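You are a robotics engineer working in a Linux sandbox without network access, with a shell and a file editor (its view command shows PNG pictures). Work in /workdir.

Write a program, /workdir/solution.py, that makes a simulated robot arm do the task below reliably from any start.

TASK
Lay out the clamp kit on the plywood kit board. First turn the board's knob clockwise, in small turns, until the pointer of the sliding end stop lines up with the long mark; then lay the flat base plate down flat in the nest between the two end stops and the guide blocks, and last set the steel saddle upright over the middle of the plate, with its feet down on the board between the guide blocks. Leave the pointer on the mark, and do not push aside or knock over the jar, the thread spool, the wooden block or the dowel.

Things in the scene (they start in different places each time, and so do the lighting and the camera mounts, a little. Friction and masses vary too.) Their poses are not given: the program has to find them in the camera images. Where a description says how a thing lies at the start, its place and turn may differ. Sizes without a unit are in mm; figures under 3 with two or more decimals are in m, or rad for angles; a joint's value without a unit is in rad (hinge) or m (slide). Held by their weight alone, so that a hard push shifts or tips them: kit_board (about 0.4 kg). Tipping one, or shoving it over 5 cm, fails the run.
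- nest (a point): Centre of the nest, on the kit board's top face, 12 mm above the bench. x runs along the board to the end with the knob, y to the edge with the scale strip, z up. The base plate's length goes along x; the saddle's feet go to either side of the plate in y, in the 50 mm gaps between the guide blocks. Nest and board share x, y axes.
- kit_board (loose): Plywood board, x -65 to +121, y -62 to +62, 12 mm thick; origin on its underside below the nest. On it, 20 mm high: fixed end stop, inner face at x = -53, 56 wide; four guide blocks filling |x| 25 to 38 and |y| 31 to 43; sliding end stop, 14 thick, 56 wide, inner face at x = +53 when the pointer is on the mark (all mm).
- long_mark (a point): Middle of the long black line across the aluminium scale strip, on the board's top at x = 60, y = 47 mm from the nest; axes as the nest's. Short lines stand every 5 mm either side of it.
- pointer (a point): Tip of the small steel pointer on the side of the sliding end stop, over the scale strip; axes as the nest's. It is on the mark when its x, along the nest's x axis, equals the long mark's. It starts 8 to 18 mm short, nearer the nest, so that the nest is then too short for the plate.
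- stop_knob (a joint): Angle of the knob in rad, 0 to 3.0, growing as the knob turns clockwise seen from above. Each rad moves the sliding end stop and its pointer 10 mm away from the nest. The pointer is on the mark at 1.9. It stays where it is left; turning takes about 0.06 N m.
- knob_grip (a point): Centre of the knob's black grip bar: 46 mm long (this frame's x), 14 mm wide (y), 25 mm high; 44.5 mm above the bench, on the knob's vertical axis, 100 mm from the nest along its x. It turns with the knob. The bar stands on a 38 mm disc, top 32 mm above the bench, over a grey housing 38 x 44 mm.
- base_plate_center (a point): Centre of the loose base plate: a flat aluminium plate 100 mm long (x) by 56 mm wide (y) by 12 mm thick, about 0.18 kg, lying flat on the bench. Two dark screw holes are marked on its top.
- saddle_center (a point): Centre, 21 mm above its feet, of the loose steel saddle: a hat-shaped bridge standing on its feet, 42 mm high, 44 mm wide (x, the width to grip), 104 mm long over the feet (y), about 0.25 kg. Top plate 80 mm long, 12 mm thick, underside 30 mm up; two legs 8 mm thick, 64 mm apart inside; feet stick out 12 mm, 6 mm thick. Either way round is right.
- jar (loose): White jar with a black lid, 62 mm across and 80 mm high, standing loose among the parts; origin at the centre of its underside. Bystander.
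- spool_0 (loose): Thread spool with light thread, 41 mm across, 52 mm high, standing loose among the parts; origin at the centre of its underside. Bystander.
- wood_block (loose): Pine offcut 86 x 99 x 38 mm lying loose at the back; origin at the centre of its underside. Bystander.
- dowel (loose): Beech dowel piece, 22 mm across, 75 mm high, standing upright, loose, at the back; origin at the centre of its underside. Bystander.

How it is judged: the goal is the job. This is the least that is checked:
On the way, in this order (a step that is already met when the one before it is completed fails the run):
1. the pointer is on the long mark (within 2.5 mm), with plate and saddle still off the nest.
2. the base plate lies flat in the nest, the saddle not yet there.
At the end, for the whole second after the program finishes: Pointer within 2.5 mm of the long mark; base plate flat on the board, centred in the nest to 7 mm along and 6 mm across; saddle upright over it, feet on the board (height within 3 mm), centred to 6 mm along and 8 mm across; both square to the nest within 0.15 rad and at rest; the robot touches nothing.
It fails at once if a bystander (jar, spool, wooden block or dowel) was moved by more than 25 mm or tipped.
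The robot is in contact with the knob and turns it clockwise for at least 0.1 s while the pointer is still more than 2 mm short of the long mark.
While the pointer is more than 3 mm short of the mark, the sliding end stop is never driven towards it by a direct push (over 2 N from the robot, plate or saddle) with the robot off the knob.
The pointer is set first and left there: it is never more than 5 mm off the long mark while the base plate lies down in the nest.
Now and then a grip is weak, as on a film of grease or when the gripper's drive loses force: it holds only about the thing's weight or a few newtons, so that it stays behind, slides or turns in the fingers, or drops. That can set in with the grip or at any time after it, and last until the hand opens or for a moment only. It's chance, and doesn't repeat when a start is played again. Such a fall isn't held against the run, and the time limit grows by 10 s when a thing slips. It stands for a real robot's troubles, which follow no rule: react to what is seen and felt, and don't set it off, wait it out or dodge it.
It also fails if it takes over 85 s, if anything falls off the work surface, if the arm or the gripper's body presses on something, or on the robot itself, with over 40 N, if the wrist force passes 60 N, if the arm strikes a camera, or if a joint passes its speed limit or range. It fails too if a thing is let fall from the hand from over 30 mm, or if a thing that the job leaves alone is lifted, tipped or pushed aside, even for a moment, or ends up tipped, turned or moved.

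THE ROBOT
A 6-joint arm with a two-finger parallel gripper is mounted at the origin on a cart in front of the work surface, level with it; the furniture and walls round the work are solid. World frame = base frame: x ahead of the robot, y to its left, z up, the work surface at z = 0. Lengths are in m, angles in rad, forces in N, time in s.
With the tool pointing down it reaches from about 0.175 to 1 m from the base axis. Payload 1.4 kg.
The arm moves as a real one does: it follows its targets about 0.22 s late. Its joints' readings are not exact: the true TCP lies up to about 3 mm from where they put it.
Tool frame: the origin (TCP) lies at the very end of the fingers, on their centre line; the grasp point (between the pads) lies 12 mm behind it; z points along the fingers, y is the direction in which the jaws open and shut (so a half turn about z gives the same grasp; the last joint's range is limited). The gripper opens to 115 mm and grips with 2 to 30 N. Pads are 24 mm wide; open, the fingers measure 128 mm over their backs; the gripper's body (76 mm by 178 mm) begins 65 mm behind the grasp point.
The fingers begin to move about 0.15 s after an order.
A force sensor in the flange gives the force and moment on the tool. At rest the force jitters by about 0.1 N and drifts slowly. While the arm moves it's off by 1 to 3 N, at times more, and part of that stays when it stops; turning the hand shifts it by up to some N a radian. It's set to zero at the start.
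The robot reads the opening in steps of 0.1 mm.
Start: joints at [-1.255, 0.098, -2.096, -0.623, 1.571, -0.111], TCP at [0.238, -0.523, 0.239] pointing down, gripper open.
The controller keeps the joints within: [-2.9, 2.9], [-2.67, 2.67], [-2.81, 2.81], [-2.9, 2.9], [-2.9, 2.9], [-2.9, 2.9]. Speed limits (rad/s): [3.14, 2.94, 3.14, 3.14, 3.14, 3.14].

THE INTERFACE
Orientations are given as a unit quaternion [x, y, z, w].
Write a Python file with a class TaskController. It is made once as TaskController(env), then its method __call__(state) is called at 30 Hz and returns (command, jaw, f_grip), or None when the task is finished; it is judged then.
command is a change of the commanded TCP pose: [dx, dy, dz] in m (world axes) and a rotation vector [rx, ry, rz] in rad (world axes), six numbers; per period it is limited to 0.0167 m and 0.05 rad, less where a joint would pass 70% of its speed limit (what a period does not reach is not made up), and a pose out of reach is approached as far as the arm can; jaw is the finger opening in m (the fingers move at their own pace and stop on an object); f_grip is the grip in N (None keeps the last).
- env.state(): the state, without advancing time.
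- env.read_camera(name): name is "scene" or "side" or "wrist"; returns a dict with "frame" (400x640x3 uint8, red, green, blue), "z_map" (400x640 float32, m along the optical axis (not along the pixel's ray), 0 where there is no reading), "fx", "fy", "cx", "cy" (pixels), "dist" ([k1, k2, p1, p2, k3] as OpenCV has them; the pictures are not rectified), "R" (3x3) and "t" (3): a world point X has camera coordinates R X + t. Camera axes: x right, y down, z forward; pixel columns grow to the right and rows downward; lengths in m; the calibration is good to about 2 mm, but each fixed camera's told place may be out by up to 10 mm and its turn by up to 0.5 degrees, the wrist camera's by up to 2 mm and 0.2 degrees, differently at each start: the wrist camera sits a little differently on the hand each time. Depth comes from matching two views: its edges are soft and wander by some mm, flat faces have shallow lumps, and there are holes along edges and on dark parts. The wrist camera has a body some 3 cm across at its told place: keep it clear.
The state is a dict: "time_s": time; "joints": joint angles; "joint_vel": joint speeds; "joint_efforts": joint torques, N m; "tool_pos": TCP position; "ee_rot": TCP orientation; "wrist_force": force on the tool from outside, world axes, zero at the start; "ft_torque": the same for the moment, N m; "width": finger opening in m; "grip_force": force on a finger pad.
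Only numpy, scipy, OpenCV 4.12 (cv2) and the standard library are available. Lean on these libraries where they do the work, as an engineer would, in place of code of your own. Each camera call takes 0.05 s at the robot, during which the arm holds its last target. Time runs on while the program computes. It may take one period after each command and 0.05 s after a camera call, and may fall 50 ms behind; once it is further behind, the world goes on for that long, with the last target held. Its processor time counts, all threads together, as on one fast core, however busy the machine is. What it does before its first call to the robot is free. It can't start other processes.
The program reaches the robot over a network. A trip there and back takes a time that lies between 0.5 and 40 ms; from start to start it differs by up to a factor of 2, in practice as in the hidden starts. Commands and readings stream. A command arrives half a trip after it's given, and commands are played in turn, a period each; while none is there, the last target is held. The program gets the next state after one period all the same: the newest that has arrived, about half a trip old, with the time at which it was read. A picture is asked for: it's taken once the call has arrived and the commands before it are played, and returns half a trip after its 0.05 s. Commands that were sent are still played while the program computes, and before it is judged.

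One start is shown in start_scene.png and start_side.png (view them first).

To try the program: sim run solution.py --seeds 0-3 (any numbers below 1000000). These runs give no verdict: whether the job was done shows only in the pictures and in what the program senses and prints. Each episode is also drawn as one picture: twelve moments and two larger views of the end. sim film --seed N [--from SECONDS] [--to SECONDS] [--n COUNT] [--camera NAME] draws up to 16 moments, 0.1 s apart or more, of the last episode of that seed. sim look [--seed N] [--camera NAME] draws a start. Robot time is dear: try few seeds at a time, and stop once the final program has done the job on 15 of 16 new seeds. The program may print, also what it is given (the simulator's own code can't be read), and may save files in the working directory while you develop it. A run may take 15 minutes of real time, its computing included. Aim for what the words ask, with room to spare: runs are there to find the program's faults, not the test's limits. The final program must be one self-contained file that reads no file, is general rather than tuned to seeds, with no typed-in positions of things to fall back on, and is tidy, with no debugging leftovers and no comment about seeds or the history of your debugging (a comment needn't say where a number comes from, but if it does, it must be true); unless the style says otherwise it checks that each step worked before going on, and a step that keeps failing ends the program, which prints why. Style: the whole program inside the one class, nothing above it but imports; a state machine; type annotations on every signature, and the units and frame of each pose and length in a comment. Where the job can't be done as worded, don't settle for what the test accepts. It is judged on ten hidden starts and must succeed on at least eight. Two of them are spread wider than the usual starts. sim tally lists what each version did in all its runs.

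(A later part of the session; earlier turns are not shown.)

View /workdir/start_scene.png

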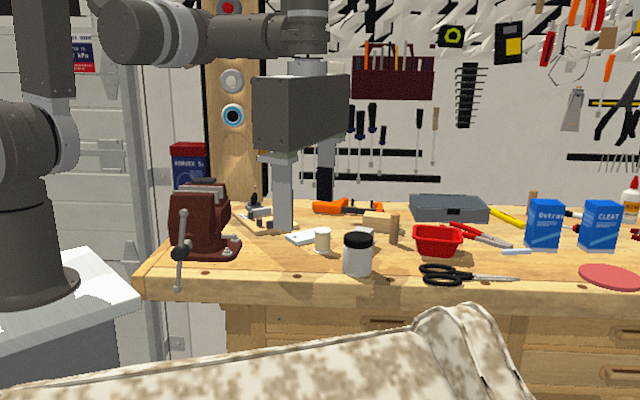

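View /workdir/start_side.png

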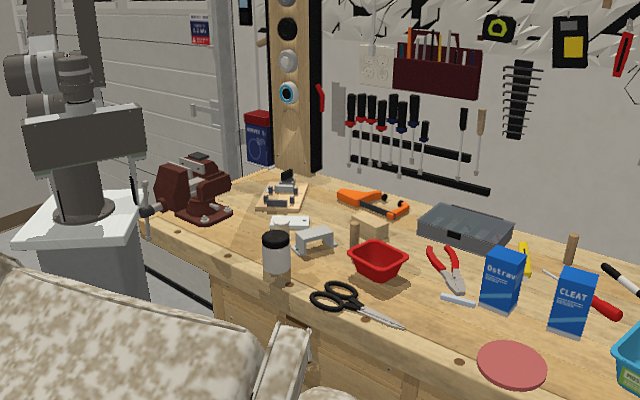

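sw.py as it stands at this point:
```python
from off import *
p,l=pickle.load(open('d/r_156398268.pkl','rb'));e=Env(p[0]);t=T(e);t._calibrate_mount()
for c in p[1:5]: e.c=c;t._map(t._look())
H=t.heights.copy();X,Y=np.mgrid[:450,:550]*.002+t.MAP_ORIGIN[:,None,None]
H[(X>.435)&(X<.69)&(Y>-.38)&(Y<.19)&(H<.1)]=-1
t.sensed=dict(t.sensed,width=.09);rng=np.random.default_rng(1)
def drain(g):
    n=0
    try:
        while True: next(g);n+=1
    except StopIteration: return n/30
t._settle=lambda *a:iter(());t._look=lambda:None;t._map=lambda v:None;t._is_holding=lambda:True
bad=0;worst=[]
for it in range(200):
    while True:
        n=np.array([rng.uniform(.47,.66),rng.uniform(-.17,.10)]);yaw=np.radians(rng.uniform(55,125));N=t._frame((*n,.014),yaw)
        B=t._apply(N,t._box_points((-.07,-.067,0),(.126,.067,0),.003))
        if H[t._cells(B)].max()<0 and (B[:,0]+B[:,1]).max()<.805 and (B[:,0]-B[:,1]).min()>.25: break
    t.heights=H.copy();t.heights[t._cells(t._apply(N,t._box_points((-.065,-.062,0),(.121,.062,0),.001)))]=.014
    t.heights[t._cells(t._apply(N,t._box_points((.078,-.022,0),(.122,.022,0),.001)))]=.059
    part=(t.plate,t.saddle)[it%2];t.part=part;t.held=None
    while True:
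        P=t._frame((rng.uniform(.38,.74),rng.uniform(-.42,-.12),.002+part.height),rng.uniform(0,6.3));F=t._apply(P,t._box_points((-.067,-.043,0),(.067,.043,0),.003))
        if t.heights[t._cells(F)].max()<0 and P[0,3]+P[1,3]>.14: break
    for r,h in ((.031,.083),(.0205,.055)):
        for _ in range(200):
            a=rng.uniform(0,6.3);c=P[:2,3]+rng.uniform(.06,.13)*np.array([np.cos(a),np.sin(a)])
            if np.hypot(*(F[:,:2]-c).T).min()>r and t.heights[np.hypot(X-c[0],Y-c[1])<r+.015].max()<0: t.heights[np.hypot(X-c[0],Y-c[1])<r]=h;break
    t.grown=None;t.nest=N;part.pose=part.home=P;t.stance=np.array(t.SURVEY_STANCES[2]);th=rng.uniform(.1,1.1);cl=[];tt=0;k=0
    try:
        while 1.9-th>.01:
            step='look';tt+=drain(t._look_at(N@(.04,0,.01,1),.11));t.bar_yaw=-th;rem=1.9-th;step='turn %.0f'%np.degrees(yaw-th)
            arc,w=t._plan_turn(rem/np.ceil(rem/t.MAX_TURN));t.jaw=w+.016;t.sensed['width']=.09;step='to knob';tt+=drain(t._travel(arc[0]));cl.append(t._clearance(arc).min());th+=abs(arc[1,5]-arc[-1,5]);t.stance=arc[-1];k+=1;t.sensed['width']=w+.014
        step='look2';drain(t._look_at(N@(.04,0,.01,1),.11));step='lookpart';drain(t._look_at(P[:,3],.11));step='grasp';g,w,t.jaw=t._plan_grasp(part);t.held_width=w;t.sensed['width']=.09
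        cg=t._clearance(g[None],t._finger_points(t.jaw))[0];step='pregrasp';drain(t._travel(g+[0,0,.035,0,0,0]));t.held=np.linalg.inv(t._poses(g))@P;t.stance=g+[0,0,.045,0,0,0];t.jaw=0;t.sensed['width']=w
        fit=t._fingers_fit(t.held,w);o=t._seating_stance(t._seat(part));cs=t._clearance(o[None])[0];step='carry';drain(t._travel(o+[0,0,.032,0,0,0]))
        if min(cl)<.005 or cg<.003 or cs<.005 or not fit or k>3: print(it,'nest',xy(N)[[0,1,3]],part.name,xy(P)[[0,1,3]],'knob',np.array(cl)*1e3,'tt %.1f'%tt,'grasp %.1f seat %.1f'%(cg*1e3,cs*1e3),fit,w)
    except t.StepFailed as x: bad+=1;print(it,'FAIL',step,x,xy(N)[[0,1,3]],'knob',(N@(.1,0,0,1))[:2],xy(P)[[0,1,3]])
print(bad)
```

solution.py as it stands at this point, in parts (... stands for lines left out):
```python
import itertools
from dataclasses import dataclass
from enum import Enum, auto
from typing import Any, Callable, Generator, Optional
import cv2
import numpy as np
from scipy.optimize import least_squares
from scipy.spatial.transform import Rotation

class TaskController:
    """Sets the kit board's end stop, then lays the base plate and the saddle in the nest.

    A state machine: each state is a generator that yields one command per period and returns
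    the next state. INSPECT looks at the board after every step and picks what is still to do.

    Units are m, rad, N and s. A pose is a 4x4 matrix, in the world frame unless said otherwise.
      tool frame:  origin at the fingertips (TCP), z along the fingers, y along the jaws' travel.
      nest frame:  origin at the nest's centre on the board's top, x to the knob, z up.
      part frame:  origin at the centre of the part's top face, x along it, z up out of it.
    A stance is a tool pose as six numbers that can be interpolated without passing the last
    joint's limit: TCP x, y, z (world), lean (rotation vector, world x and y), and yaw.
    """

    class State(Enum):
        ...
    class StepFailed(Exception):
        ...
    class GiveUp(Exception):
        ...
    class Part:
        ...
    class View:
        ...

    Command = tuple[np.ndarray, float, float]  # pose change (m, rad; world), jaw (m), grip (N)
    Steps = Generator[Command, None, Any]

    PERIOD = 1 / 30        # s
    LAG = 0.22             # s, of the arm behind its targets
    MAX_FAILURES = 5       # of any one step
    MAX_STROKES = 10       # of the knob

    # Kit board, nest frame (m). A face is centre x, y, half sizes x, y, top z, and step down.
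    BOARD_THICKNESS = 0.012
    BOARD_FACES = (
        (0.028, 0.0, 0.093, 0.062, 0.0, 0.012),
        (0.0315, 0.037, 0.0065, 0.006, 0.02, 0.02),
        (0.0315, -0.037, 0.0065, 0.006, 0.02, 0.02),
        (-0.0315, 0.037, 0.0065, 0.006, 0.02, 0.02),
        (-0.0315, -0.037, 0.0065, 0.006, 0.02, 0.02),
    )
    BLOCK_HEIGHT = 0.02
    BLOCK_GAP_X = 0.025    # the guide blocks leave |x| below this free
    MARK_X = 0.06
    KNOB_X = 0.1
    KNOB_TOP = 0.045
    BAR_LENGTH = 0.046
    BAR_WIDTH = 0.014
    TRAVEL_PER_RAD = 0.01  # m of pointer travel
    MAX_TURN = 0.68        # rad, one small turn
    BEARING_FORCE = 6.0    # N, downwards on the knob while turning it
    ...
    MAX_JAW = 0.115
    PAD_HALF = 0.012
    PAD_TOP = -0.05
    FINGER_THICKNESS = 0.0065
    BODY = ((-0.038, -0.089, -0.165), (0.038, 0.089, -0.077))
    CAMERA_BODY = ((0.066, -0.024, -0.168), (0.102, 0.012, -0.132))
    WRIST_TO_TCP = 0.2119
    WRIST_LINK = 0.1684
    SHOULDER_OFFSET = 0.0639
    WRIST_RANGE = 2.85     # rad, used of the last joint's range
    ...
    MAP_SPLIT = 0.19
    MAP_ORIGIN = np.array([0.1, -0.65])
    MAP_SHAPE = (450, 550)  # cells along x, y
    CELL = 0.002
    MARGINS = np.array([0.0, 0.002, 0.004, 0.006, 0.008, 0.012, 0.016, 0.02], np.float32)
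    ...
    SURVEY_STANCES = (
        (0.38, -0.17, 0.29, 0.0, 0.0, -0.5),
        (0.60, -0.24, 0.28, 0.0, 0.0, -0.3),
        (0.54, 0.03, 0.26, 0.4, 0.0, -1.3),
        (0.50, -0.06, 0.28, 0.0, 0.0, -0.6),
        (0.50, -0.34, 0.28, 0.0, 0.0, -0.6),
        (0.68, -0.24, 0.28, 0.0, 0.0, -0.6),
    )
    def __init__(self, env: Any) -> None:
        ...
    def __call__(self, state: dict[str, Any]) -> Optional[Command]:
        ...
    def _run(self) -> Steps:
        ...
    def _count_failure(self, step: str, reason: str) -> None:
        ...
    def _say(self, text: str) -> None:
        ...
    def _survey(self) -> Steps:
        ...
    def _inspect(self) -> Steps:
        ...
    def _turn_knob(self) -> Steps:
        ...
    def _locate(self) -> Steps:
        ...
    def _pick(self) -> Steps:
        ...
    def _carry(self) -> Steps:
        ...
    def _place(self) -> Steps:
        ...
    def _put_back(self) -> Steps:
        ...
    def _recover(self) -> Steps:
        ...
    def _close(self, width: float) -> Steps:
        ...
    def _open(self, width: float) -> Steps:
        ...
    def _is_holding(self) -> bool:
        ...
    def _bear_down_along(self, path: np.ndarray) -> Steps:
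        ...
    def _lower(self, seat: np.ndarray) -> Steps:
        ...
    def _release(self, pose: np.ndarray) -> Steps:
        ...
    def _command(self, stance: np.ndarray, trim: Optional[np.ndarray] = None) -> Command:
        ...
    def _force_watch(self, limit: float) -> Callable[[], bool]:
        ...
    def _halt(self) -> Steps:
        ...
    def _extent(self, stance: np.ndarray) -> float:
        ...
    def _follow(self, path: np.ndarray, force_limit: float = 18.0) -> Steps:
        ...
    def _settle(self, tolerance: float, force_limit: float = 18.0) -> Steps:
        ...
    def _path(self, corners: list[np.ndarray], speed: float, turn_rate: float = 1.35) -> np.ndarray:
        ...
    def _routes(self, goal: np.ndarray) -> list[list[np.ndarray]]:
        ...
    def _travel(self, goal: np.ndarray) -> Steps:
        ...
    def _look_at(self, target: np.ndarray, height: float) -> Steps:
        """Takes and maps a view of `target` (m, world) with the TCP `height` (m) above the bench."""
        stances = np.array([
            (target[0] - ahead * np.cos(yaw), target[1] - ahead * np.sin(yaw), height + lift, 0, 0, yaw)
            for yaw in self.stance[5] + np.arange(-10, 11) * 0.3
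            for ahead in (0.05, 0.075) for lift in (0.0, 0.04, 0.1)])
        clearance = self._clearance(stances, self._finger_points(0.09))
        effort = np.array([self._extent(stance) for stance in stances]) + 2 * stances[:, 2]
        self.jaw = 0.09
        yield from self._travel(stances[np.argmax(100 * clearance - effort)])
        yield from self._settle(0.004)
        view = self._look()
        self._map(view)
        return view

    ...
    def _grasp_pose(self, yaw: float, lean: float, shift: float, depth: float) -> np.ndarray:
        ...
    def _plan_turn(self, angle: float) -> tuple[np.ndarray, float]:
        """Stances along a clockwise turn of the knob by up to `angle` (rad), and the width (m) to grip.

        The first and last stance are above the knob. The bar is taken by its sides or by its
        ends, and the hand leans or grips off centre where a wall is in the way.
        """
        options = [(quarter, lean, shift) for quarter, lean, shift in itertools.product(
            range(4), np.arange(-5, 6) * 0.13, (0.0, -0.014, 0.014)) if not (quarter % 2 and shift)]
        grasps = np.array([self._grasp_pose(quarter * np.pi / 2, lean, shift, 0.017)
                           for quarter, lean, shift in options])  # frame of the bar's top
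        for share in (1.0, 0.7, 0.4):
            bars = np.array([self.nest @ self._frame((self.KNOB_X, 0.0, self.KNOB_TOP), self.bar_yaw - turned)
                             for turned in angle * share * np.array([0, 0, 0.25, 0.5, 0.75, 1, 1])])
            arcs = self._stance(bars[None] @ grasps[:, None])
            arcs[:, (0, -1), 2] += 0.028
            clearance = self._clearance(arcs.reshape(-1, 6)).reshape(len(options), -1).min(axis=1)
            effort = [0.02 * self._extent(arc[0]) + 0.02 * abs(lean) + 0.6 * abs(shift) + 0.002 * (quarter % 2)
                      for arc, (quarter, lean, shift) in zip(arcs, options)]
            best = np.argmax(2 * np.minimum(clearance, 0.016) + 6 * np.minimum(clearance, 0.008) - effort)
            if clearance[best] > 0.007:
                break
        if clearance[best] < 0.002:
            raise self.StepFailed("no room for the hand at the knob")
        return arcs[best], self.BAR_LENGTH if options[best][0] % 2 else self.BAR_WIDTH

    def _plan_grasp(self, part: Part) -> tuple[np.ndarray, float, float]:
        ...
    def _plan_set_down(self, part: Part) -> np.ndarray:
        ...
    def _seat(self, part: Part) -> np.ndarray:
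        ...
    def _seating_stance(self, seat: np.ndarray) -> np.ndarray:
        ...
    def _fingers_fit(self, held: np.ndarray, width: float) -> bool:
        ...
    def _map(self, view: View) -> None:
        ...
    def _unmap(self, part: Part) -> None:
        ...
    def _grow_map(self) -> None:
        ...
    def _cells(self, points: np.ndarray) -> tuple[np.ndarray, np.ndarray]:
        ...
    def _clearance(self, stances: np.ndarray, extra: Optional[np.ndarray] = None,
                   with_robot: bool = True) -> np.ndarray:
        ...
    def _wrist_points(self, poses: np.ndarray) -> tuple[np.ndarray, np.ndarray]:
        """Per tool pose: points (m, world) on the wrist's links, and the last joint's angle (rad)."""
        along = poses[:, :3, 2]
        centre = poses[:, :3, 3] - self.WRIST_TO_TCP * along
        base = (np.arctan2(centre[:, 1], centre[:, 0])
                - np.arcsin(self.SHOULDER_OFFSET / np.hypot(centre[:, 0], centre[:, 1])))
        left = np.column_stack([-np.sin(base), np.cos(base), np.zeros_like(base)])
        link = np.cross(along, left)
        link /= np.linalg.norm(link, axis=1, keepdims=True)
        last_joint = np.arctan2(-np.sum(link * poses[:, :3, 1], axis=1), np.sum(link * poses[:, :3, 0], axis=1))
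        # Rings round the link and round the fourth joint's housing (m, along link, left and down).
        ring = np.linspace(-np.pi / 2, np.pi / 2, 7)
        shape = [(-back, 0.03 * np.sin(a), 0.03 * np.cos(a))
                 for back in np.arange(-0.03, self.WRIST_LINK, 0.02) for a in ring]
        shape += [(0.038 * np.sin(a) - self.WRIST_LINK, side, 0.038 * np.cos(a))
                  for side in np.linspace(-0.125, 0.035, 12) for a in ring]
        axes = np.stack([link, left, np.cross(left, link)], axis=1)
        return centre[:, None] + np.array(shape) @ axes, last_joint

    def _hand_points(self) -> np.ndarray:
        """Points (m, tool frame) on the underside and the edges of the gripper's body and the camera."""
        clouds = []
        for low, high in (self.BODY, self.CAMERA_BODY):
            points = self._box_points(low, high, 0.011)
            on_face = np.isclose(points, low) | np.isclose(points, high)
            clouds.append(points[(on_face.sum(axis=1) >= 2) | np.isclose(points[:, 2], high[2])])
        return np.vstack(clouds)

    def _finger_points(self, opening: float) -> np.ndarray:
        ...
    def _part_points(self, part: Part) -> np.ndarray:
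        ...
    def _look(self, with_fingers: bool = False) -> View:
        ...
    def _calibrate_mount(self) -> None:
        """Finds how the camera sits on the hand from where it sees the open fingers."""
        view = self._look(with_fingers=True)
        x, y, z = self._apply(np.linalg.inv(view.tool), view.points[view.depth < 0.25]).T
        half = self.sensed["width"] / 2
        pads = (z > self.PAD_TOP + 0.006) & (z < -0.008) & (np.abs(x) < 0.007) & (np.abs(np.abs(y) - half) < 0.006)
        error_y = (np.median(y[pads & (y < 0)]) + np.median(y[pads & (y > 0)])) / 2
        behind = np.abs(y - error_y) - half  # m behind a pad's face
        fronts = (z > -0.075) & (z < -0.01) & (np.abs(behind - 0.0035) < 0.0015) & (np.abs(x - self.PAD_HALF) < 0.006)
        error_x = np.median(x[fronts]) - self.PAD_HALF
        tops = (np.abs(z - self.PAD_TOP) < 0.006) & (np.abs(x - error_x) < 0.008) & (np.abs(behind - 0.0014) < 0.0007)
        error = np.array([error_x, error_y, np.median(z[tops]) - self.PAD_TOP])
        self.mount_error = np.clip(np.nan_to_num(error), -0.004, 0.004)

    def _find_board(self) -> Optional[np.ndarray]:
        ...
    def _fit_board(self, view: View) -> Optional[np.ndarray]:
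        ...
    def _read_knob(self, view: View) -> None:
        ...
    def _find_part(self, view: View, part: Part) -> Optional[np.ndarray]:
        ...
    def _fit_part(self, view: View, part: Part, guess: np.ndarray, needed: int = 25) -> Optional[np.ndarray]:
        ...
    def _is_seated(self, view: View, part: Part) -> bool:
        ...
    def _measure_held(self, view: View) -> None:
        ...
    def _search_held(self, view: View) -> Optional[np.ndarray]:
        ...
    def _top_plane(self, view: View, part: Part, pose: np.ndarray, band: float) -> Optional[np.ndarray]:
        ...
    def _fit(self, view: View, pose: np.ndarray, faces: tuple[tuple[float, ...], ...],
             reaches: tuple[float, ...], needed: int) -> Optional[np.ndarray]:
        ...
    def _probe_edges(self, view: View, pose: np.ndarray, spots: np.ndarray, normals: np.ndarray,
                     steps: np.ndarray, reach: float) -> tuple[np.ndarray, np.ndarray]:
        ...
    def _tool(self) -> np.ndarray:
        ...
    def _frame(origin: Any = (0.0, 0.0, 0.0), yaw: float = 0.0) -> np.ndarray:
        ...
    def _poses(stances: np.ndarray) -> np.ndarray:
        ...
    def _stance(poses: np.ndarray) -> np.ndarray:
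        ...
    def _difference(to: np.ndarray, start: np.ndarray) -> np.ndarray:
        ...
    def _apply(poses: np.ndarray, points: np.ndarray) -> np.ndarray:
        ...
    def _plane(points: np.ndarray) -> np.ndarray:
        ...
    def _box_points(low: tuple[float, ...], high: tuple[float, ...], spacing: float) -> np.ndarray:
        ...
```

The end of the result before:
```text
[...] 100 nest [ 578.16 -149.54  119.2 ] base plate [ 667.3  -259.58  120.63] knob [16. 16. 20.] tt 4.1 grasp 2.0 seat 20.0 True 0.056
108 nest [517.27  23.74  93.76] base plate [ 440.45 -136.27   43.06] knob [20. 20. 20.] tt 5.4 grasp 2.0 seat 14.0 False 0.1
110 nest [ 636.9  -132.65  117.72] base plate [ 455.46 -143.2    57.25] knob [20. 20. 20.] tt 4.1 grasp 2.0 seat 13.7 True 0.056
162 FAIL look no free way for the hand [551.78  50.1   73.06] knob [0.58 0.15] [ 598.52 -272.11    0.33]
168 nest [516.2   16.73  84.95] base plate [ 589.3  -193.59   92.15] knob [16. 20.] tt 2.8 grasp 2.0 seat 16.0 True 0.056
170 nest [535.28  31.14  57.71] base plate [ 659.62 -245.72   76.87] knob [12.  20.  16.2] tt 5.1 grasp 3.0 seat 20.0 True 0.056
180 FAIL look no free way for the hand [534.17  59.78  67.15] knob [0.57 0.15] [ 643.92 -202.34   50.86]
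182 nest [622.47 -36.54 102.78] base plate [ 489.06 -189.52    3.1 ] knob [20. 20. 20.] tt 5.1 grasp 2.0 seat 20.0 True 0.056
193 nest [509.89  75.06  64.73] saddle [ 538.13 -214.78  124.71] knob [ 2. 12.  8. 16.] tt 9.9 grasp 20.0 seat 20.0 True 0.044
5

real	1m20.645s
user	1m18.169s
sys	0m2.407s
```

```bash
cd /workdir; python3 - <<'E'
s=open('sw.py').read()
s=s.replace("    t.grown=None;t.nest=N;part.pose=part.home=P;t.stance=np.array(t.SURVEY_STANCES[2]);th=rng.uniform(.1,1.1);cl=[];tt=0;k=0\n","    t.grown=None;t.nest=N;part.pose=part.home=P;t.stance=np.array(t.SURVEY_STANCES[2]);th=rng.uniform(.1,1.1);cl=[];tt=0;k=0\n    if it not in (45,60,67,162,180,193): continue\n")
s=s.replace("bad=0;","o=t._routes\ndef rr(g):\n    global G;G=g;return o(g)\nt._routes=rr\nbad=0;")
s=s.replace("bad+=1;","bad+=1;print(k,t.stance,G,t._clearance(np.array([t.stance,G]),t._finger_points(.09))*1e3,[round(1e3*t._clearance(t._path(r,.4)[::2],t._finger_points(.09)).min()) for r in o(G)]);")
open('sw2.py','w').write(s)
E
OPENBLAS_NUM_THREADS=1 python3 sw2.py
```

```text
1 [ 0.54  0.15  0.07  0.    0.   -2.51] [ 0.61  0.04  0.11  0.    0.   -4.01] [20. 20.] [-1000, -1000, -1000, -1000, -1000, -1000, -1000, -1000, -1000, -1000, -1000, -1000, -1000, -1000, -1000, -1000, -1000, -1000, -1000, -1000, -1000, -1000, -1000, -1000, -1000, -1000, -1000, -1000, -1000, -1000, -1000, -1000, -1000, -1000, -1000, -1000, -1000, -1000, -1000, -1000, -1000, -1000, -1000, -1000, -1000, -1000, -1000, -1000, -1000, -1000, -1000, -1000, -1000, -1000, -1000, -1000, -1000, -1000, -1000, -1000, -1000, -1000, -1000, -1000, -1000, -1000, -1000, -1000, -1000, -1000, -1000, -1000, -1000, -1000, -1000, -1000, -1000, -1000, -1000, -1000, -1000, -1000, -1000, -1000, -1000, -1000, -1000, -1000, -1000, -1000]
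45 FAIL look no free way for the hand [585.21  66.53 117.85] knob [0.54 0.15] [ 505.18 -246.7    55.62]
1 [ 0.6   0.14  0.07  0.13 -0.22 -2.6 ] [ 0.61  0.05  0.11  0.    0.   -3.8 ] [16. 20.] [-1000, -1000, -1000, -1000, -1000, -1000, -1000, -1000, -1000, -1000, -1000, -1000, -1000, -1000, -1000, -1000, -1000, -1000, -1000, -1000, -1000, -1000, -1000, -1000, -1000, -1000, -1000, -1000, -1000, -1000, -1000, -1000, -1000, -1000, -1000, -1000, -1000, -1000, -1000, -1000, -1000, -1000, -1000, -1000, -1000, -1000, -1000, -1000, -1000, -1000, -1000, -1000, -1000, -1000, -1000, -1000, -1000, -1000, -1000, -1000, -1000, -1000, -1000, -1000, -1000, -1000, -1000, -1000, -1000, -1000, -1000, -1000, -1000, -1000, -1000, -1000, -1000, -1000, -1000, -1000, -1000, -1000, -1000, -1000, -1000, -1000, -1000, -1000, -1000, -1000]
60 FAIL look no free way for the hand [552.18  47.82  60.88] knob [0.6  0.14] [ 512.34 -287.19   35.64]
2 [ 0.54  0.14  0.07  0.    0.   -2.6 ] [ 0.6   0.06  0.11  0.    0.   -3.8 ] [20. 20.] [-1000, -1000, -1000, -1000, -1000, -1000, -1000, -1000, -1000, -1000, -1000, -1000, -1000, -1000, -1000, -1000, -1000, -1000, -1000, -1000, -1000, -1000, -1000, -1000, -1000, -1000, -1000, -1000, -1000, -1000, -1000, -1000, -1000, -1000, -1000, -1000, -1000, -1000, -1000, -1000, -1000, -1000, -1000, -1000, -1000, -1000, -1000, -1000, -1000, -1000, -1000, -1000, -1000, -1000, -1000, -1000, -1000, -1000, -1000, -1000, -1000, -1000, -1000, -1000, -1000, -1000, -1000, -1000, -1000, -1000, -1000, -1000, -1000, -1000, -1000, -1000, -1000, -1000, -1000, -1000, -1000, -1000, -1000, -1000, -1000, -1000, -1000, -1000, -1000, -1000]
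67 FAIL look no free way for the hand [579.6   51.86 112.56] knob [0.54 0.14] [ 518.86 -321.23  159.16]
1 [ 0.58  0.15  0.07  0.06 -0.11 -2.62] [ 0.6   0.06  0.11  0.    0.   -3.82] [16. 20.] [-1000, -1000, -1000, -1000, -1000, -1000, -1000, -1000, -1000, -1000, -1000, -1000, -1000, -1000, -1000, -1000, -1000, -1000, -1000, -1000, -1000, -1000, -1000, -1000, -1000, -1000, -1000, -1000, -1000, -1000, -1000, -1000, -1000, -1000, -1000, -1000, -1000, -1000, -1000, -1000, -1000, -1000, -1000, -1000, -1000, -1000, -1000, -1000, -1000, -1000, -1000, -1000, -1000, -1000, -1000, -1000, -1000, -1000, -1000, -1000, -1000, -1000, -1000, -1000, -1000, -1000, -1000, -1000, -1000, -1000, -1000, -1000, -1000, -1000, -1000, -1000, -1000, -1000, -1000, -1000, -1000, -1000, -1000, -1000, -1000, -1000, -1000, -1000, -1000, -1000]
162 FAIL look no free way for the hand [551.78  50.1   73.06] knob [0.58 0.15] [ 598.52 -272.11    0.33]
1 [ 0.57  0.15  0.07  0.06 -0.12 -2.66] [ 0.59  0.06  0.11  0.    0.   -3.86] [16. 20.] [-1000, -1000, -1000, -1000, -1000, -1000, -1000, -1000, -1000, -1000, -1000, -1000, -1000, -1000, -1000, -1000, -1000, -1000, -1000, -1000, -1000, -1000, -1000, -1000, -1000, -1000, -1000, -1000, -1000, -1000, -1000, -1000, -1000, -1000, -1000, -1000, -1000, -1000, -1000, -1000, -1000, -1000, -1000, -1000, -1000, -1000, -1000, -1000, -1000, -1000, -1000, -1000, -1000, -1000, -1000, -1000, -1000, -1000, -1000, -1000, -1000, -1000, -1000, -1000, -1000, -1000, -1000, -1000, -1000, -1000, -1000, -1000, -1000, -1000, -1000, -1000, -1000, -1000, -1000, -1000, -1000, -1000, -1000, -1000, -1000, -1000, -1000, -1000, -1000, -1000]
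180 FAIL look no free way for the hand [534.17  59.78  67.15] knob [0.57 0.15] [ 643.92 -202.34   50.86]
Traceback (most recent call last):
  File "/workdir/sw2.py", line 41, in <module>
    fit=t._fingers_fit(t.held,w);o=t._seating_stance(t._seat(part));cs=t._clearance(o[None])[0];step='carry';drain(t._travel(o+[0,0,.032,0,0,0]))
                                                                                                             ~~~~~^^^^^^^^^^^^^^^^^^^^^^^^^^^^^^^
  File "/workdir/sw2.py", line 10, in drain
    while True: next(g);n+=1
                ~~~~^^^
  File "/workdir/solution.py", line 510, in _travel
    for route in self._routes(goal):
                 ~~~~~~~~~~~~^^^^^^
  File "/workdir/sw2.py", line 15, in rr
    global G;G=g;return o(g)
                        ~^^^
TypeError: 'numpy.ndarray' object is not callable
```

```bash
cd /workdir; python3 - <<'E'
s=open('solution.py').read()
a='''            for ahead in (0.05, 0.075) for lift in (0.0, 0.04, 0.1)])
'''
assert a in s
s=s.replace(a,a+'''        stances = self._stance(self._poses(stances))  # brings each yaw into the wrist's range
''')
open('solution.py','w').write(s)
E
OPENBLAS_NUM_THREADS=1 python3 sw.py | grep -E "FAIL|^[0-9]+$"; sed -n 115,470p solution.py; awk 'length>112' solution.py | wc -l
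```

```text
0
        (0.38, -0.17, 0.29, 0.0, 0.0, -0.5),
        (0.60, -0.24, 0.28, 0.0, 0.0, -0.3),
        (0.54, 0.03, 0.26, 0.4, 0.0, -1.3),
        (0.50, -0.06, 0.28, 0.0, 0.0, -0.6),
        (0.50, -0.34, 0.28, 0.0, 0.0, -0.6),
        (0.68, -0.24, 0.28, 0.0, 0.0, -0.6),
    )

    def __init__(self, env: Any) -> None:
        cv2.setNumThreads(1)
        self.plate = self.Part("base plate", 0.1, 0.056, 0.012, 0.1, 0.0, (0.01, 0.008, 0.006))
        self.saddle = self.Part("saddle", 0.08, 0.044, 0.042, 0.104, np.pi / 2, (0.017, 0.012))
        self.hand_points = self._hand_points()  # m, tool frame
        self.heights = np.full(self.MAP_SHAPE, -1.0, np.float32)    # m, world z; -1 where free
        self.overhangs = np.full(self.MAP_SHAPE, -1.0, np.float32)  # m, minus world z, likewise
        self.grown: Optional[list[np.ndarray]] = None  # both maps, dilated by each of MARGINS
        self.rays: Optional[np.ndarray] = None   # per pixel, camera frame, z = 1
        self.lens: tuple[np.ndarray, np.ndarray] = (np.eye(3), np.zeros(5))
        self.mount_error = np.zeros(3)  # m, tool frame: seen minus true place of the pads
        self.bench_z = 0.0              # m, world, as the wrist camera sees it
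        self.nest: Optional[np.ndarray] = None  # nest frame in the world
        self.pointer_short = 0.0        # m, nest x from the pointer to the long mark
        self.bar_yaw = 0.0              # rad, of the knob's bar in the nest frame
        self.plate_y = 0.0              # m, nest y of the plate once it lies in the nest
        self.part = self.plate          # the part being worked on
        self.held: Optional[np.ndarray] = None  # part frame in the tool frame while gripped
        self.held_width = 0.0           # m, of the part between the pads
        self.pointer_set = False
        self.strokes = 0
        self.failures: dict[str, int] = {}
        self.jaw = self.MAX_JAW         # m
        self.grip = 30.0                # N
        self.env = env
        self.sensed = env.state()
        self.stance = self._stance(self._tool())  # where the tool is told to be
        self.machine = self._run()

    def __call__(self, state: dict[str, Any]) -> Optional[Command]:
        self.sensed = state
        return next(self.machine, None)

    # ---------------------------------------------------------------- state machine

    def _run(self) -> Steps:
        State = self.State
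        handlers = {
            State.SURVEY: self._survey, State.INSPECT: self._inspect,
            State.TURN_KNOB: self._turn_knob, State.LOCATE: self._locate,
            State.PICK: self._pick, State.CARRY: self._carry, State.PLACE: self._place,
            State.PUT_BACK: self._put_back, State.RECOVER: self._recover,
        }
        state = State.SURVEY
        try:
            while state is not State.DONE:
                try:
                    state = yield from handlers[state]()
                except self.StepFailed as problem:
                    self._count_failure(f"{state.name} ({self.part.name} next)", str(problem))
                    state = State.RECOVER
            self._say("done: pointer on the mark, plate and saddle in the nest")
        except self.GiveUp as reason:
            self._say(f"giving up: {reason}")

    def _count_failure(self, step: str, reason: str) -> None:
        self._say(f"{step}: {reason}")
        self.failures[step] = self.failures.get(step, 0) + 1
        if self.failures[step] >= self.MAX_FAILURES:
            raise self.GiveUp(f"{step} keeps failing: {reason}")

    def _say(self, text: str) -> None:
        print(f"[{self.sensed['time_s']:5.1f} s] {text}")

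    def _survey(self) -> Steps:
        """Maps the bench from above until the board and both parts are found."""
        first = self.rays is None
        if first:
            self._calibrate_mount()
        if self.nest is None:
            self.heights[self.heights < 0.065] = -1.0  # forget the board's old relief
        missing: list[str] = []
        for index, stance in enumerate(np.array(self.SURVEY_STANCES)):
            if first and index < 3:
                yield from self._follow(self._path([stance], 0.5))
            else:
                yield from self._travel(stance)
            yield from self._settle(0.01)
            view = self._look()
            self._map(view)
            for part in (self.plate, self.saddle):
                if part.pose is None:
                    part.pose = self._find_part(view, part)
                if part.home is None:
                    part.home = part.pose
            if index >= 2:
                if self.nest is None:
                    self.nest = self._find_board()
                found = {"board": self.nest, "plate": self.plate.pose, "saddle": self.saddle.pose}
                missing = [name for name, pose in found.items() if pose is None]
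                if not missing:
                    return self.State.INSPECT
        raise self.GiveUp(f"not found lying the right way up on the bench: {', '.join(missing)}")

    def _inspect(self) -> Steps:
        """Measures the board and the pointer, checks the parts in the nest, picks the next step."""
        view = yield from self._look_at(self.nest @ (0.04, 0.0, 0.01, 1.0), 0.11)
        self.nest = self._fit_board(view)
        if self.nest is None:
            self._count_failure("finding the board", "it is not where it was")
            return self.State.SURVEY
        if self.pointer_set and not self._is_seated(view, self.part):
            self._count_failure(f"laying the {self.part.name}", "it is not in its place")
            return self.State.LOCATE
        self._read_knob(view)
        self._say(f"pointer {self.pointer_short * 1e3:.1f} mm short of the mark")
        if abs(self.pointer_short) > (0.0017 if self.pointer_set else 0.001):
            return self.State.TURN_KNOB
        if self.part is self.saddle:
            if not self._is_seated(view, self.plate):
                raise self.StepFailed("the base plate is not seen flat under the saddle")
            return self.State.DONE
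        self.part = self.saddle if self.pointer_set else self.plate
        self.pointer_set = True
        return self.State.LOCATE

    def _turn_knob(self) -> Steps:
        """Gives the knob one small turn towards the mark and lets go of it."""
        self.strokes += 1
        if self.strokes > self.MAX_STROKES:
            raise self.GiveUp("the pointer does not come to the mark")
        remaining = self.pointer_short / self.TRAVEL_PER_RAD  # rad, clockwise
        arc, width = self._plan_turn(remaining / np.ceil(abs(remaining) / self.MAX_TURN))
        self.jaw, self.grip = width + 0.016, 10.0
        yield from self._travel(arc[0])
        yield from self._settle(0.004)
        yield from self._follow(self._path([arc[1]], 0.07), 8.0)
        yield from self._settle(0.001, 8.0)
        yield from self._close(width)
        yield from self._bear_down_along(self._path(list(arc[2:-1]), 0.1, 1.0))
        yield from self._open(width + 0.014)
        yield from self._follow(self._path([arc[-1]], 0.2))
        return self.State.INSPECT

    def _locate(self) -> Steps:
        """Measures the part from close above; if it is not there, looks from higher up."""
        part = self.part
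        for height in (0.11, 0.24):  # m, TCP above the bench
            view = yield from self._look_at(part.pose[:, 3], height)
            pose = self._find_part(view, part)
            if pose is not None:
                part.pose = pose
                return self.State.PICK
        self._count_failure(f"finding the {part.name}", "it is not where it was")
        part.pose = None
        return self.State.SURVEY

    def _pick(self) -> Steps:
        """Grips the part, lifts it, and checks that it came along."""
        part = self.part
        self._unmap(part)
        grasp, self.held_width, self.jaw = self._plan_grasp(part)
        self.grip = 30.0
        jaw_axis = self._poses(grasp)[:3, 1]
        back = (0.0, 0.0, 1.0) - jaw_axis[2] * jaw_axis  # world: upwards along the gripped faces
        yield from self._travel(grasp + np.r_[0.035 * back, 0.0, 0.0, 0.0])
        yield from self._settle(0.003)
        yield from self._follow(self._path([grasp], 0.06), 8.0)
        yield from self._settle(0.0006, 8.0)
        yield from self._close(self.held_width)
        self.held = np.linalg.inv(self._tool()) @ part.pose
        self.held[1, 3] = 0.0  # the jaws centre it
        yield from self._follow(self._path([grasp + (0.0, 0.0, 0.045, 0.0, 0.0, 0.0)], 0.12))
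        yield from self._settle(0.004)
        gripped = self.held
        self._measure_held(self._look())
        slid = self.held[2, 3] - gripped[2, 3]  # m, tool z
        if slid > 0.003 or self.sensed["grip_force"] < 0.5 * self.grip:
            return self.State.PUT_BACK
        return self.State.CARRY

    def _carry(self) -> Steps:
        """Brings the part over the nest and measures both again in one picture."""
        if not self._fingers_fit(self.held, self.held_width):
            return self.State.PUT_BACK
        over = self._seating_stance(self._seat(self.part))
        over[2] += self.BLOCK_HEIGHT + 0.012
        yield from self._travel(over)
        yield from self._settle(0.002)
        view = self._look()
        self._measure_held(view)
        nest = self._fit_board(view)
        if nest is not None:
            self.nest = nest
        return self.State.PLACE if self._fingers_fit(self.held, self.held_width) else self.State.PUT_BACK

    def _place(self) -> Steps:
        """Lowers the part into the nest and lets go; if it catches on the way, lifts it again."""
        seat = self._seat(self.part)
        gap = yield from self._lower(seat)
        if gap > 0.004:
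            self._count_failure(f"seating the {self.part.name}", f"caught {gap * 1e3:.0f} mm up")
            yield from self._follow(self._path([self.stance + (0, 0, 0.036 - gap, 0, 0, 0)], 0.1))
            yield from self._settle(0.003)
            self._measure_held(self._look())
            return self.State.CARRY
        yield from self._release(seat)
        return self.State.INSPECT

    def _put_back(self) -> Steps:
        """Sets a badly held part down near where it came from, to grip it afresh."""
        self._count_failure(f"holding the {self.part.name}", "it is held loosely or awkwardly")
        spot = self._plan_set_down(self.part)
        yield from self._travel(self._seating_stance(spot) + (0.0, 0.0, 0.025, 0.0, 0.0, 0.0))
        yield from self._lower(spot)
        yield from self._release(spot)
        return self.State.LOCATE

    def _recover(self) -> Steps:
        """After a failed step: sets down what is still held, else opens and draws the hand up."""
        if self.held is not None:
            self.part.pose = self._tool() @ self.held
            self.part.pose[2, 3] = self.bench_z + self.part.height
            if self._is_holding():
                yield from self._follow(self._path([self.stance + (0, 0, 0.02, 0, 0, 0)], 0.1))
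                return self.State.PUT_BACK
            self.held = None
        if self.nest is None or self.plate.pose is None or self.saddle.pose is None:
            return self.State.SURVEY
        yield from self._open(min(max(self.jaw, self.sensed["width"] + 0.012), self.MAX_JAW))
        clear = self.stance.copy()
        clear[2] = max(clear[2], 0.085)
        yield from self._follow(self._path([clear], 0.15))
        off_board = np.linalg.norm(self.part.pose[:2, 3] - self.nest[:2, 3]) > 0.13
        return self.State.LOCATE if self.pointer_set and off_board else self.State.INSPECT

    # ---------------------------------------------------------------- hand

    def _close(self, width: float) -> Steps:
        """Closes the jaws and checks that they hold something `width` (m) wide firmly."""
        self.jaw = 0.0
        readings = []
        for _ in range(45):
            yield self._command(self.stance)
            readings.append(self.sensed["width"])
            if (len(readings) > 8 and np.ptp(readings[-4:]) < 0.0003
                    and self.sensed["grip_force"] > 0.6 * self.grip):
                break
        if abs(readings[-1] - width) > 0.004:
            raise self.StepFailed(f"the jaws closed to {readings[-1] * 1e3:.1f} mm")
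        if self.sensed["grip_force"] < 0.3 * self.grip:
            raise self.StepFailed(f"the grip is only {self.sensed['grip_force']:.1f} N")

    def _open(self, width: float) -> Steps:
        """Opens the jaws to `width` (m)."""
        self.jaw = width
        for _ in range(40):
            yield self._command(self.stance)
            if self.sensed["width"] > width - 0.003:
                return
        raise self.StepFailed("the jaws do not open")

    def _is_holding(self) -> bool:
        return self.sensed["width"] > self.held_width - 0.004

    def _bear_down_along(self, path: np.ndarray) -> Steps:
        """Plays `path` (stances) pressing down, which keeps the light board from turning too."""
        base = np.array(self.sensed["wrist_force"])
        sink = 0.0006  # m below the path
        index, waiting = 0, 10
        while waiting > 0:
            yield self._command(path[index] - (0.0, 0.0, sink, 0.0, 0.0, 0.0))
            force = self.sensed["wrist_force"] - base  # N, world
            sink += 1e-5 * (self.BEARING_FORCE - force[2])
            if sink > 0.004 or np.linalg.norm(force) > 25.0:
                yield from self._halt()
                raise self.StepFailed("the fingers slide on the knob" if sink > 0.004 else "the knob jams")
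            if index == len(path) - 1:
                waiting -= 1
            elif force[2] > (0.5 if index == 0 else 0.1) * self.BEARING_FORCE:
                index += 1

    def _lower(self, seat: np.ndarray) -> Steps:
        """Lowers the held part to the pose `seat` (world) until it touches.

        Returns the height (m) above `seat` at which it stopped.
        """
        goal = self._seating_stance(seat)
        up = np.array([0.0, 0.0, 1.0, 0.0, 0.0, 0.0])
        yield from self._follow(self._path([goal + up * (self.stance[2] - goal[2])], 0.05, 0.5))
        yield from self._settle(0.0006)
        touched = self._force_watch(3.2)
        path = self._path([goal + up * 0.004], 0.035)
        path = np.vstack([path, np.linspace(path[-1], goal - up * 0.0015, 14)])
        for stance in np.vstack([path, np.tile(path[-1], (8, 1))]):
            yield self._command(stance)
            if touched():
                yield from self._halt()
                break
        return self.sensed["tool_pos"][2] - goal[2]

    def _release(self, pose: np.ndarray) -> Steps:
        """Lets go of the part, now at `pose` (world), and draws the fingers up past it."""
        self.held, self.part.pose = None, pose
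        yield from self._open(self.held_width + 0.013)
        yield from self._follow(self._path([self.stance + (0.0, 0.0, 0.05, 0.0, 0.0, 0.0)], 0.15))

    # ---------------------------------------------------------------- motion

    def _command(self, stance: np.ndarray, trim: Optional[np.ndarray] = None) -> Command:
        """One period's step to `stance`, plus `trim` (m, rad; world) against a tracking error."""
        if self.held is not None and not self._is_holding():
            raise self.StepFailed(f"the {self.part.name} slipped out of the fingers")
        before, after = self._poses(np.array([self.stance, stance]))
        self.stance = stance
        step = self._difference(after, before)
        return step if trim is None else step + trim, self.jaw, self.grip

    def _force_watch(self, limit: float) -> Callable[[], bool]:
        """A test for the wrist force having changed by over `limit` (N) from what it is now."""
        base = np.array(self.sensed["wrist_force"])
        return lambda: bool(np.linalg.norm(self.sensed["wrist_force"] - base) > limit)

    def _halt(self) -> Steps:
        """Takes the target back to where the tool is, so that the arm stops pressing."""
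        here = self._stance(self._tool())
        for stance in np.linspace(self.stance, here, 2 + int(self._extent(here) / 0.012))[1:]:
            yield self._command(stance)

    def _extent(self, stance: np.ndarray) -> float:
        """How far (m) `stance` is from the present one, a radian counting as 0.3 m."""
        return float(np.linalg.norm((stance - self.stance) * (1, 1, 1, 0.3, 0.3, 0.3)))

    def _follow(self, path: np.ndarray, force_limit: float = 18.0) -> Steps:
        """Plays `path` (stances, one per period); stops if a force over the limit (N) is met."""
        touched = self._force_watch(force_limit)
        for stance in path:
            yield self._command(stance)
            if touched():
                yield from self._halt()
                raise self.StepFailed("the hand met an obstacle")

    def _settle(self, tolerance: float, force_limit: float = 18.0) -> Steps:
        """Waits out the arm's lag, then trims the target until within `tolerance` (m) of it."""
        yield from self._follow(np.tile(self.stance, (round(self.LAG / self.PERIOD), 1)), force_limit)
        touched = self._force_watch(force_limit)
        for tick in range(30):
            error = self._difference(self._poses(self.stance), self._tool())
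            speed = np.abs(self.sensed["joint_vel"]).max()  # rad/s
            miss = np.linalg.norm(error * (1, 1, 1, 0.1, 0.1, 0.1))
            if (miss < tolerance and speed < 0.01 + 8 * tolerance) or touched():
                return
            yield self._command(self.stance, 0.08 * error if tick > 2 else None)

    def _path(self, corners: list[np.ndarray], speed: float, turn_rate: float = 1.35) -> np.ndarray:
        """Stances, one per period, from the present one through `corners`, with rounded corners.

        `speed` is in m/s and `turn_rate` in rad/s.
7
```

```bash
cd /workdir; python3 - <<'E'
s=open('solution.py').read()
def rep(a,b,n=1):
    global s
    assert s.count(a)==n,(a,s.count(a)); s=s.replace(a,b)
rep('''    MAX_STROKES = 10       # of the knob
''','''    MAX_STROKES = 10       # of the knob
    POINTER_SET = 0.001    # m, nest x: the knob is turned until the pointer is this near the mark
    POINTER_KEPT = 0.0017  # m, nest x: once set, it is turned again only beyond this
    TOUCHDOWN = 0.004      # m, world z: a part that stops higher above its place has caught
    KNOB_GRIP = 10.0       # N
    PART_GRIP = 30.0       # N
''')
rep("(0.0017 if self.pointer_set else 0.001)","(self.POINTER_KEPT if self.pointer_set else self.POINTER_SET)")
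rep("self.grip = 30.0                # N","self.grip = self.PART_GRIP      # N")
rep("self.grip = 30.0\n","self.grip = self.PART_GRIP\n")
rep("width + 0.016, 10.0","width + 0.016, self.KNOB_GRIP")
rep("if gap > 0.004:","if gap > self.TOUCHDOWN:")
rep('''        yield from self._lower(spot)
        yield from self._release(spot)''','''        gap = yield from self._lower(spot)  # m
        if gap > self.TOUCHDOWN:  # a jolt may have passed for the bench: feel for it once more
            yield from self._lower(spot)
        yield from self._release(spot)''')
rep("        gap = yield from self._lower(seat)\n","        gap = yield from self._lower(seat)  # m\n")
rep('''      nest frame:  origin''','''      nest frame:  origin''')
rep('''    Units are m, rad, N and s. A pose is a 4x4 matrix, in the world frame unless said otherwise.
''','''    Every length is in m, angle in rad, force in N and time in s. A pose is a 4x4 matrix. Poses
    and offsets are in the world frame (the robot's base, z up) unless a comment names another:
''')
rep('''        view = yield from self._look_at(self.nest @ (0.04, 0.0, 0.01, 1.0), 0.11)
''','''        middle = (0.04, 0.0, 0.01, 1.0)  # m, nest frame: between the nest and the knob
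        view = yield from self._look_at(self.nest @ middle, 0.11)
''')
rep("self.heights[self.heights < 0.065] = -1.0  # forget the board's old relief","self.heights[self.heights < 0.065] = -1.0  # m, world z: forget the board's old relief")
rep("        over[2] += self.BLOCK_HEIGHT + 0.012\n","        over[2] += self.BLOCK_HEIGHT + 0.012  # m: the part's underside clears the guide blocks\n")
rep("        clear[2] = max(clear[2], 0.085)\n","        clear[2] = max(clear[2], 0.085)  # m, world z: above all that stands loose\n")
rep("            arcs[:, (0, -1), 2] += 0.028\n","            arcs[:, (0, -1), 2] += 0.028  # m: the fingertips clear the bar\n")
rep("self.hand_points = self._hand_points()","self.hand_points = self._hand_shape()")
rep("def _hand_points(","def _hand_shape(")
rep("Rings round the link and round the fourth joint's housing (m, along link, left and down).","Half rings under the link and the fourth joint's housing (m: along the link, left, down).")
open('solution.py','w').write(s)
E
awk 'length>110{print FILENAME":"NR": "$0}' solution.py
```

```text
solution.py:575:             effort = [0.02 * self._extent(arc[0]) + 0.02 * abs(lean) + 0.6 * abs(shift) + 0.002 * (quarter % 2)
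solution.py:595:         grasps = np.array([self._grasp_pose(quarter * np.pi / 2, *rest) for quarter, *rest in options])  # part frame
solution.py:597:         fits = np.array([self._fingers_fit(np.linalg.inv(grasp), width) for grasp, width in zip(grasps, widths)])
solution.py:620:         """A pose (world) near the held part's first place, with room to let go and to grip it by its sides."""
solution.py:678:         layers = (np.where(hidden, self.MAP_SPLIT, self.heights), np.where(hidden, -self.MAP_SPLIT, self.overhangs))
solution.py:721:         last_joint = np.arctan2(-np.sum(link * poses[:, :3, 1], axis=1), np.sum(link * poses[:, :3, 0], axis=1))
solution.py:775:             finger = (np.abs(x) < 0.017) & (z < 0.003) & (np.abs(np.abs(y) - self.sensed["width"] / 2 - 0.005) < 0.006)
solution.py:788:         pads = (z > self.PAD_TOP + 0.006) & (z < -0.008) & (np.abs(x) < 0.007) & (np.abs(np.abs(y) - half) < 0.006)
solution.py:791:         fronts = (z > -0.075) & (z < -0.01) & (np.abs(behind - 0.0035) < 0.0015) & (np.abs(x - self.PAD_HALF) < 0.006)
solution.py:793:         tops = (np.abs(z - self.PAD_TOP) < 0.006) & (np.abs(x - error_x) < 0.008) & (np.abs(behind - 0.0014) < 0.0007)
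solution.py:983:         drops = (rise[:, run - 1:-1] >= level) & (rise[:, run:] < level) & on_face[:, :-run] & (level < -0.0025)
```

```bash
cd /workdir; python3 - <<'E'
s=open('solution.py').read()
def rep(a,b,n=1):
    global s
    assert s.count(a)==n,(a,s.count(a)); s=s.replace(a,b)
rep("0.6 * abs(shift) + 0.002 * (quarter % 2)\n                      for","0.6 * abs(shift)\n                      + 0.002 * (quarter % 2) for")
rep("*rest) for quarter, *rest in options])  # part frame","*rest)\n                           for quarter, *rest in options])  # tool poses, part frame")
rep("width) for grasp, width in zip(grasps, widths)])","width)\n                         for grasp, width in zip(grasps, widths)])")
rep("A pose (world) near the held part's first place, with room to let go and to grip it by its sides.","A pose (world) near the held part's first place, with room to let go and to grip it anew.")
rep("self.heights), np.where(hidden, -self","self.heights),\n                  np.where(hidden, -self")
rep("1], axis=1), np.sum(link *","1], axis=1),\n                                np.sum(link *")
rep('''            finger = (np.abs(x) < 0.017) & (z < 0.003) & (np.abs(np.abs(y) - self.sensed["width"] / 2 - 0.005) < 0.006)
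''','''            behind = np.abs(y) - self.sensed["width"] / 2  # m behind a pad's face; x, y, z in the tool frame
            finger = (np.abs(x) < 0.017) & (z < 0.003) & (np.abs(behind - 0.005) < 0.006)
''')
i=s.index('        half = self.sensed["width"] / 2\n');j=s.index("        error = np.array([error_x")
s=s[:i]+'''        half = self.sensed["width"] / 2  # m; x, y, z are in the tool frame
        pads = (np.abs(z - self.PAD_TOP / 2) < 0.018) & (np.abs(x) < 0.007)
        pads &= np.abs(np.abs(y) - half) < 0.006
        error_y = (np.median(y[pads & (y < 0)]) + np.median(y[pads & (y > 0)])) / 2
        behind = np.abs(y - error_y) - half  # m behind a pad's face
        fronts = (z > -0.075) & (z < -0.01) & (np.abs(x - self.PAD_HALF) < 0.006)
        fronts &= np.abs(behind - 0.0035) < 0.0015
        error_x = np.median(x[fronts]) - self.PAD_HALF
        tops = (np.abs(z - self.PAD_TOP) < 0.006) & (np.abs(x - error_x) < 0.008)
        tops &= np.abs(behind - 0.0014) < 0.0007
'''+s[j:]
rep("(rise[:, run:] < level) & on_face[:, :-run] & (level < -0.0025)","(rise[:, run:] < level)\n        drops &= on_face[:, :-run] & (level < -0.0025)")
open('solution.py','w').write(s)
E
sim run solution.py --seeds 100-107 | grep -vE "pointer [0-9]+\.[0-9] mm short.*XX" | cut -c1-200
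```

```text
seed 100: ran (44.1 s, 0.98 s of it while the program computed)
  peaks (forces smoothed over 0.04 s; joint_speed as a share of its limit): {'wrist_N': 9.04, 'joint_speed': 0.52}
  printed:
    [  6.4 s] pointer 8.4 mm short of the mark
    [ 13.0 s] pointer 4.6 mm short of the mark
    [ 18.5 s] pointer 0.4 mm short of the mark
    [ 31.4 s] base plate lies [ 1.5 -1.2 -0. ] mm and -0.009 rad off its place
    [ 31.4 s] pointer 0.0 mm short of the mark
    [ 42.8 s] saddle lies [-0.2 -0.5 -0.2] mm and -0.004 rad off its place
    [ 42.8 s] pointer 0.5 mm short of the mark
    [ 42.8 s] base plate lies [ 1.1 -1.3  0. ] mm and 0.002 rad off its place
    [ 42.8 s] done: pointer on the mark, plate and saddle in the nest
seed 101: ran (49.08 s, 0.91 s of it while the program computed)
  peaks (forces smoothed over 0.04 s; joint_speed as a share of its limit): {'wrist_N': 10.88, 'joint_speed': 0.49}
  printed:
    [  6.5 s] pointer 15.2 mm short of the mark
    [ 12.2 s] pointer 10.5 mm short of the mark
    [ 18.9 s] pointer 5.6 mm short of the mark
    [ 24.4 s] pointer 0.3 mm short of the mark
    [ 35.6 s] base plate lies [ 0.7 -1.2  0.1] mm and -0.005 rad off its place
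    [ 35.6 s] pointer 0.4 mm short of the mark
    [ 47.8 s] saddle lies [-0.8  0.9  0. ] mm and 0.006 rad off its place
    [ 47.8 s] pointer -0.0 mm short of the mark
    [ 47.8 s] base plate lies [ 1.4 -1.5  0. ] mm and 0.003 rad off its place
    [ 47.8 s] done: pointer on the mark, plate and saddle in the nest
seed 102: ran (44.77 s, 1.05 s of it while the program computed)
  peaks (forces smoothed over 0.04 s; joint_speed as a share of its limit): {'wrist_N': 16.1, 'joint_speed': 0.53}
  printed:
    [  6.6 s] pointer 10.9 mm short of the mark
    [ 13.9 s] pointer 5.6 mm short of the mark
    [ 19.6 s] pointer 0.4 mm short of the mark
    [ 31.1 s] base plate lies [ 0.6 -0.9  0.1] mm and -0.004 rad off its place
    [ 31.1 s] pointer 0.3 mm short of the mark
    [ 43.5 s] saddle lies [-0.7 -0.1  0.1] mm and 0.009 rad off its place
    [ 43.5 s] pointer 0.3 mm short of the mark
    [ 43.5 s] base plate lies [ 0.8 -1.2  0.1] mm and 0.002 rad off its place
    [ 43.5 s] done: pointer on the mark, plate and saddle in the nest
seed 103: ran (47.77 s, 1.43 s of it while the program computed)
  peaks (forces smoothed over 0.04 s; joint_speed as a share of its limit): {'wrist_N': 11.49, 'joint_speed': 0.49}
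  printed:
    [  6.6 s] pointer 9.2 mm short of the mark
    [ 13.8 s] pointer 5.2 mm short of the mark
    [ 20.6 s] pointer 0.1 mm short of the mark
    [ 33.2 s] base plate lies [ 0.1 -1.2  0.1] mm and -0.007 rad off its place
    [ 33.2 s] pointer 0.1 mm short of the mark
    [ 46.4 s] saddle lies [-1.8  0.1  0.1] mm and -0.008 rad off its place
    [ 46.4 s] pointer 0.2 mm short of the mark
    [ 46.4 s] base plate lies [-0.  -1.2  0.1] mm and -0.009 rad off its place
    [ 46.4 s] done: pointer on the mark, plate and saddle in the nest
seed 104: ran (50.29 s, 1.1 s of it while the program computed)
  peaks (forces smoothed over 0.04 s; joint_speed as a share of its limit): {'wrist_N': 11.99, 'joint_speed': 0.49}
  printed:
    [  6.3 s] pointer 14.3 mm short of the mark
    [ 12.7 s] pointer 9.7 mm short of the mark
    [ 19.6 s] pointer 5.1 mm short of the mark
    [ 25.0 s] pointer 0.0 mm short of the mark
    [ 36.0 s] base plate lies [ 0.4 -0.9  0.1] mm and -0.008 rad off its place
    [ 36.0 s] pointer 0.2 mm short of the mark
    [ 48.9 s] saddle lies [-0.9 -0.3  0.1] mm and -0.003 rad off its place
    [ 48.9 s] pointer 0.1 mm short of the mark
    [ 48.9 s] base plate lies [ 0.9 -0.9  0.1] mm and -0.002 rad off its place
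    [ 48.9 s] done: pointer on the mark, plate and saddle in the nest
seed 105: ran (50.22 s, 1.11 s of it while the program computed)
  peaks (forces smoothed over 0.04 s; joint_speed as a share of its limit): {'wrist_N': 12.48, 'joint_speed': 0.49}
  printed:
    [  6.6 s] pointer 13.9 mm short of the mark
    [ 12.4 s] pointer 9.8 mm short of the mark
    [ 19.1 s] pointer 5.0 mm short of the mark
    [ 24.6 s] pointer 0.4 mm short of the mark
    [ 36.9 s] base plate lies [ 0.7 -1.2  0.1] mm and -0.009 rad off its place
    [ 36.9 s] pointer 0.2 mm short of the mark
    [ 48.9 s] saddle lies [-0.7 -0.1 -0. ] mm and -0.005 rad off its place
    [ 48.9 s] pointer 0.3 mm short of the mark
    [ 48.9 s] base plate lies [ 1.  -1.3  0.1] mm and -0.007 rad off its place
    [ 48.9 s] done: pointer on the mark, plate and saddle in the nest
seed 106: ran (41.48 s, 0.96 s of it while the program computed)
  peaks (forces smoothed over 0.04 s; joint_speed as a share of its limit): {'wrist_N': 11.1, 'joint_speed': 0.49}
  printed:
    [  6.3 s] pointer 8.4 mm short of the mark
    [ 12.0 s] pointer 4.1 mm short of the mark
    [ 17.1 s] pointer 0.5 mm short of the mark
    [ 28.1 s] base plate lies [-0.  -1.   0.2] mm and -0.015 rad off its place
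    [ 28.1 s] pointer 0.0 mm short of the mark
    [ 40.2 s] saddle lies [-0.7  0.5  0.1] mm and -0.006 rad off its place
    [ 40.2 s] pointer 0.3 mm short of the mark
    [ 40.2 s] base plate lies [-0.4 -0.8  0.1] mm and -0.009 rad off its place
    [ 40.2 s] done: pointer on the mark, plate and saddle in the nest
seed 107: ran (50.56 s, 1.16 s of it while the program computed)
  peaks (forces smoothed over 0.04 s; joint_speed as a share of its limit): {'wrist_N': 13.74, 'joint_speed': 0.49}
  printed:
    [  6.4 s] pointer 13.3 mm short of the mark
    [ 12.7 s] pointer 7.2 mm short of the mark
    [ 19.1 s] pointer 3.6 mm short of the mark
    [ 24.6 s] pointer 0.4 mm short of the mark
    [ 36.3 s] base plate lies [ 0.3 -1.6  0.1] mm and -0.009 rad off its place
    [ 36.3 s] pointer 0.2 mm short of the mark
    [ 49.2 s] saddle lies [-1.1  0.1  0.1] mm and -0.005 rad off its place
    [ 49.2 s] pointer 0.2 mm short of the mark
    [ 49.2 s] base plate lies [ 0.5 -1.5  0.1] mm and -0.009 rad off its place
    [ 49.2 s] done: pointer on the mark, plate and saddle in the nest
seed 100 drawn, picture: /workdir/pics/film_41_100.png
seed 101 drawn, picture: /workdir/pics/film_41_101.png
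seed 102 drawn, picture: /workdir/pics/film_41_102.png
seed 103 drawn, picture: /workdir/pics/film_41_103.png
seed 104 drawn, picture: /workdir/pics/film_41_104.png
seed 105 drawn, picture: /workdir/pics/film_41_105.png
seed 106 drawn, picture: /workdir/pics/film_41_106.png
seed 107 drawn, picture: /workdir/pics/film_41_107.png
8 run
```

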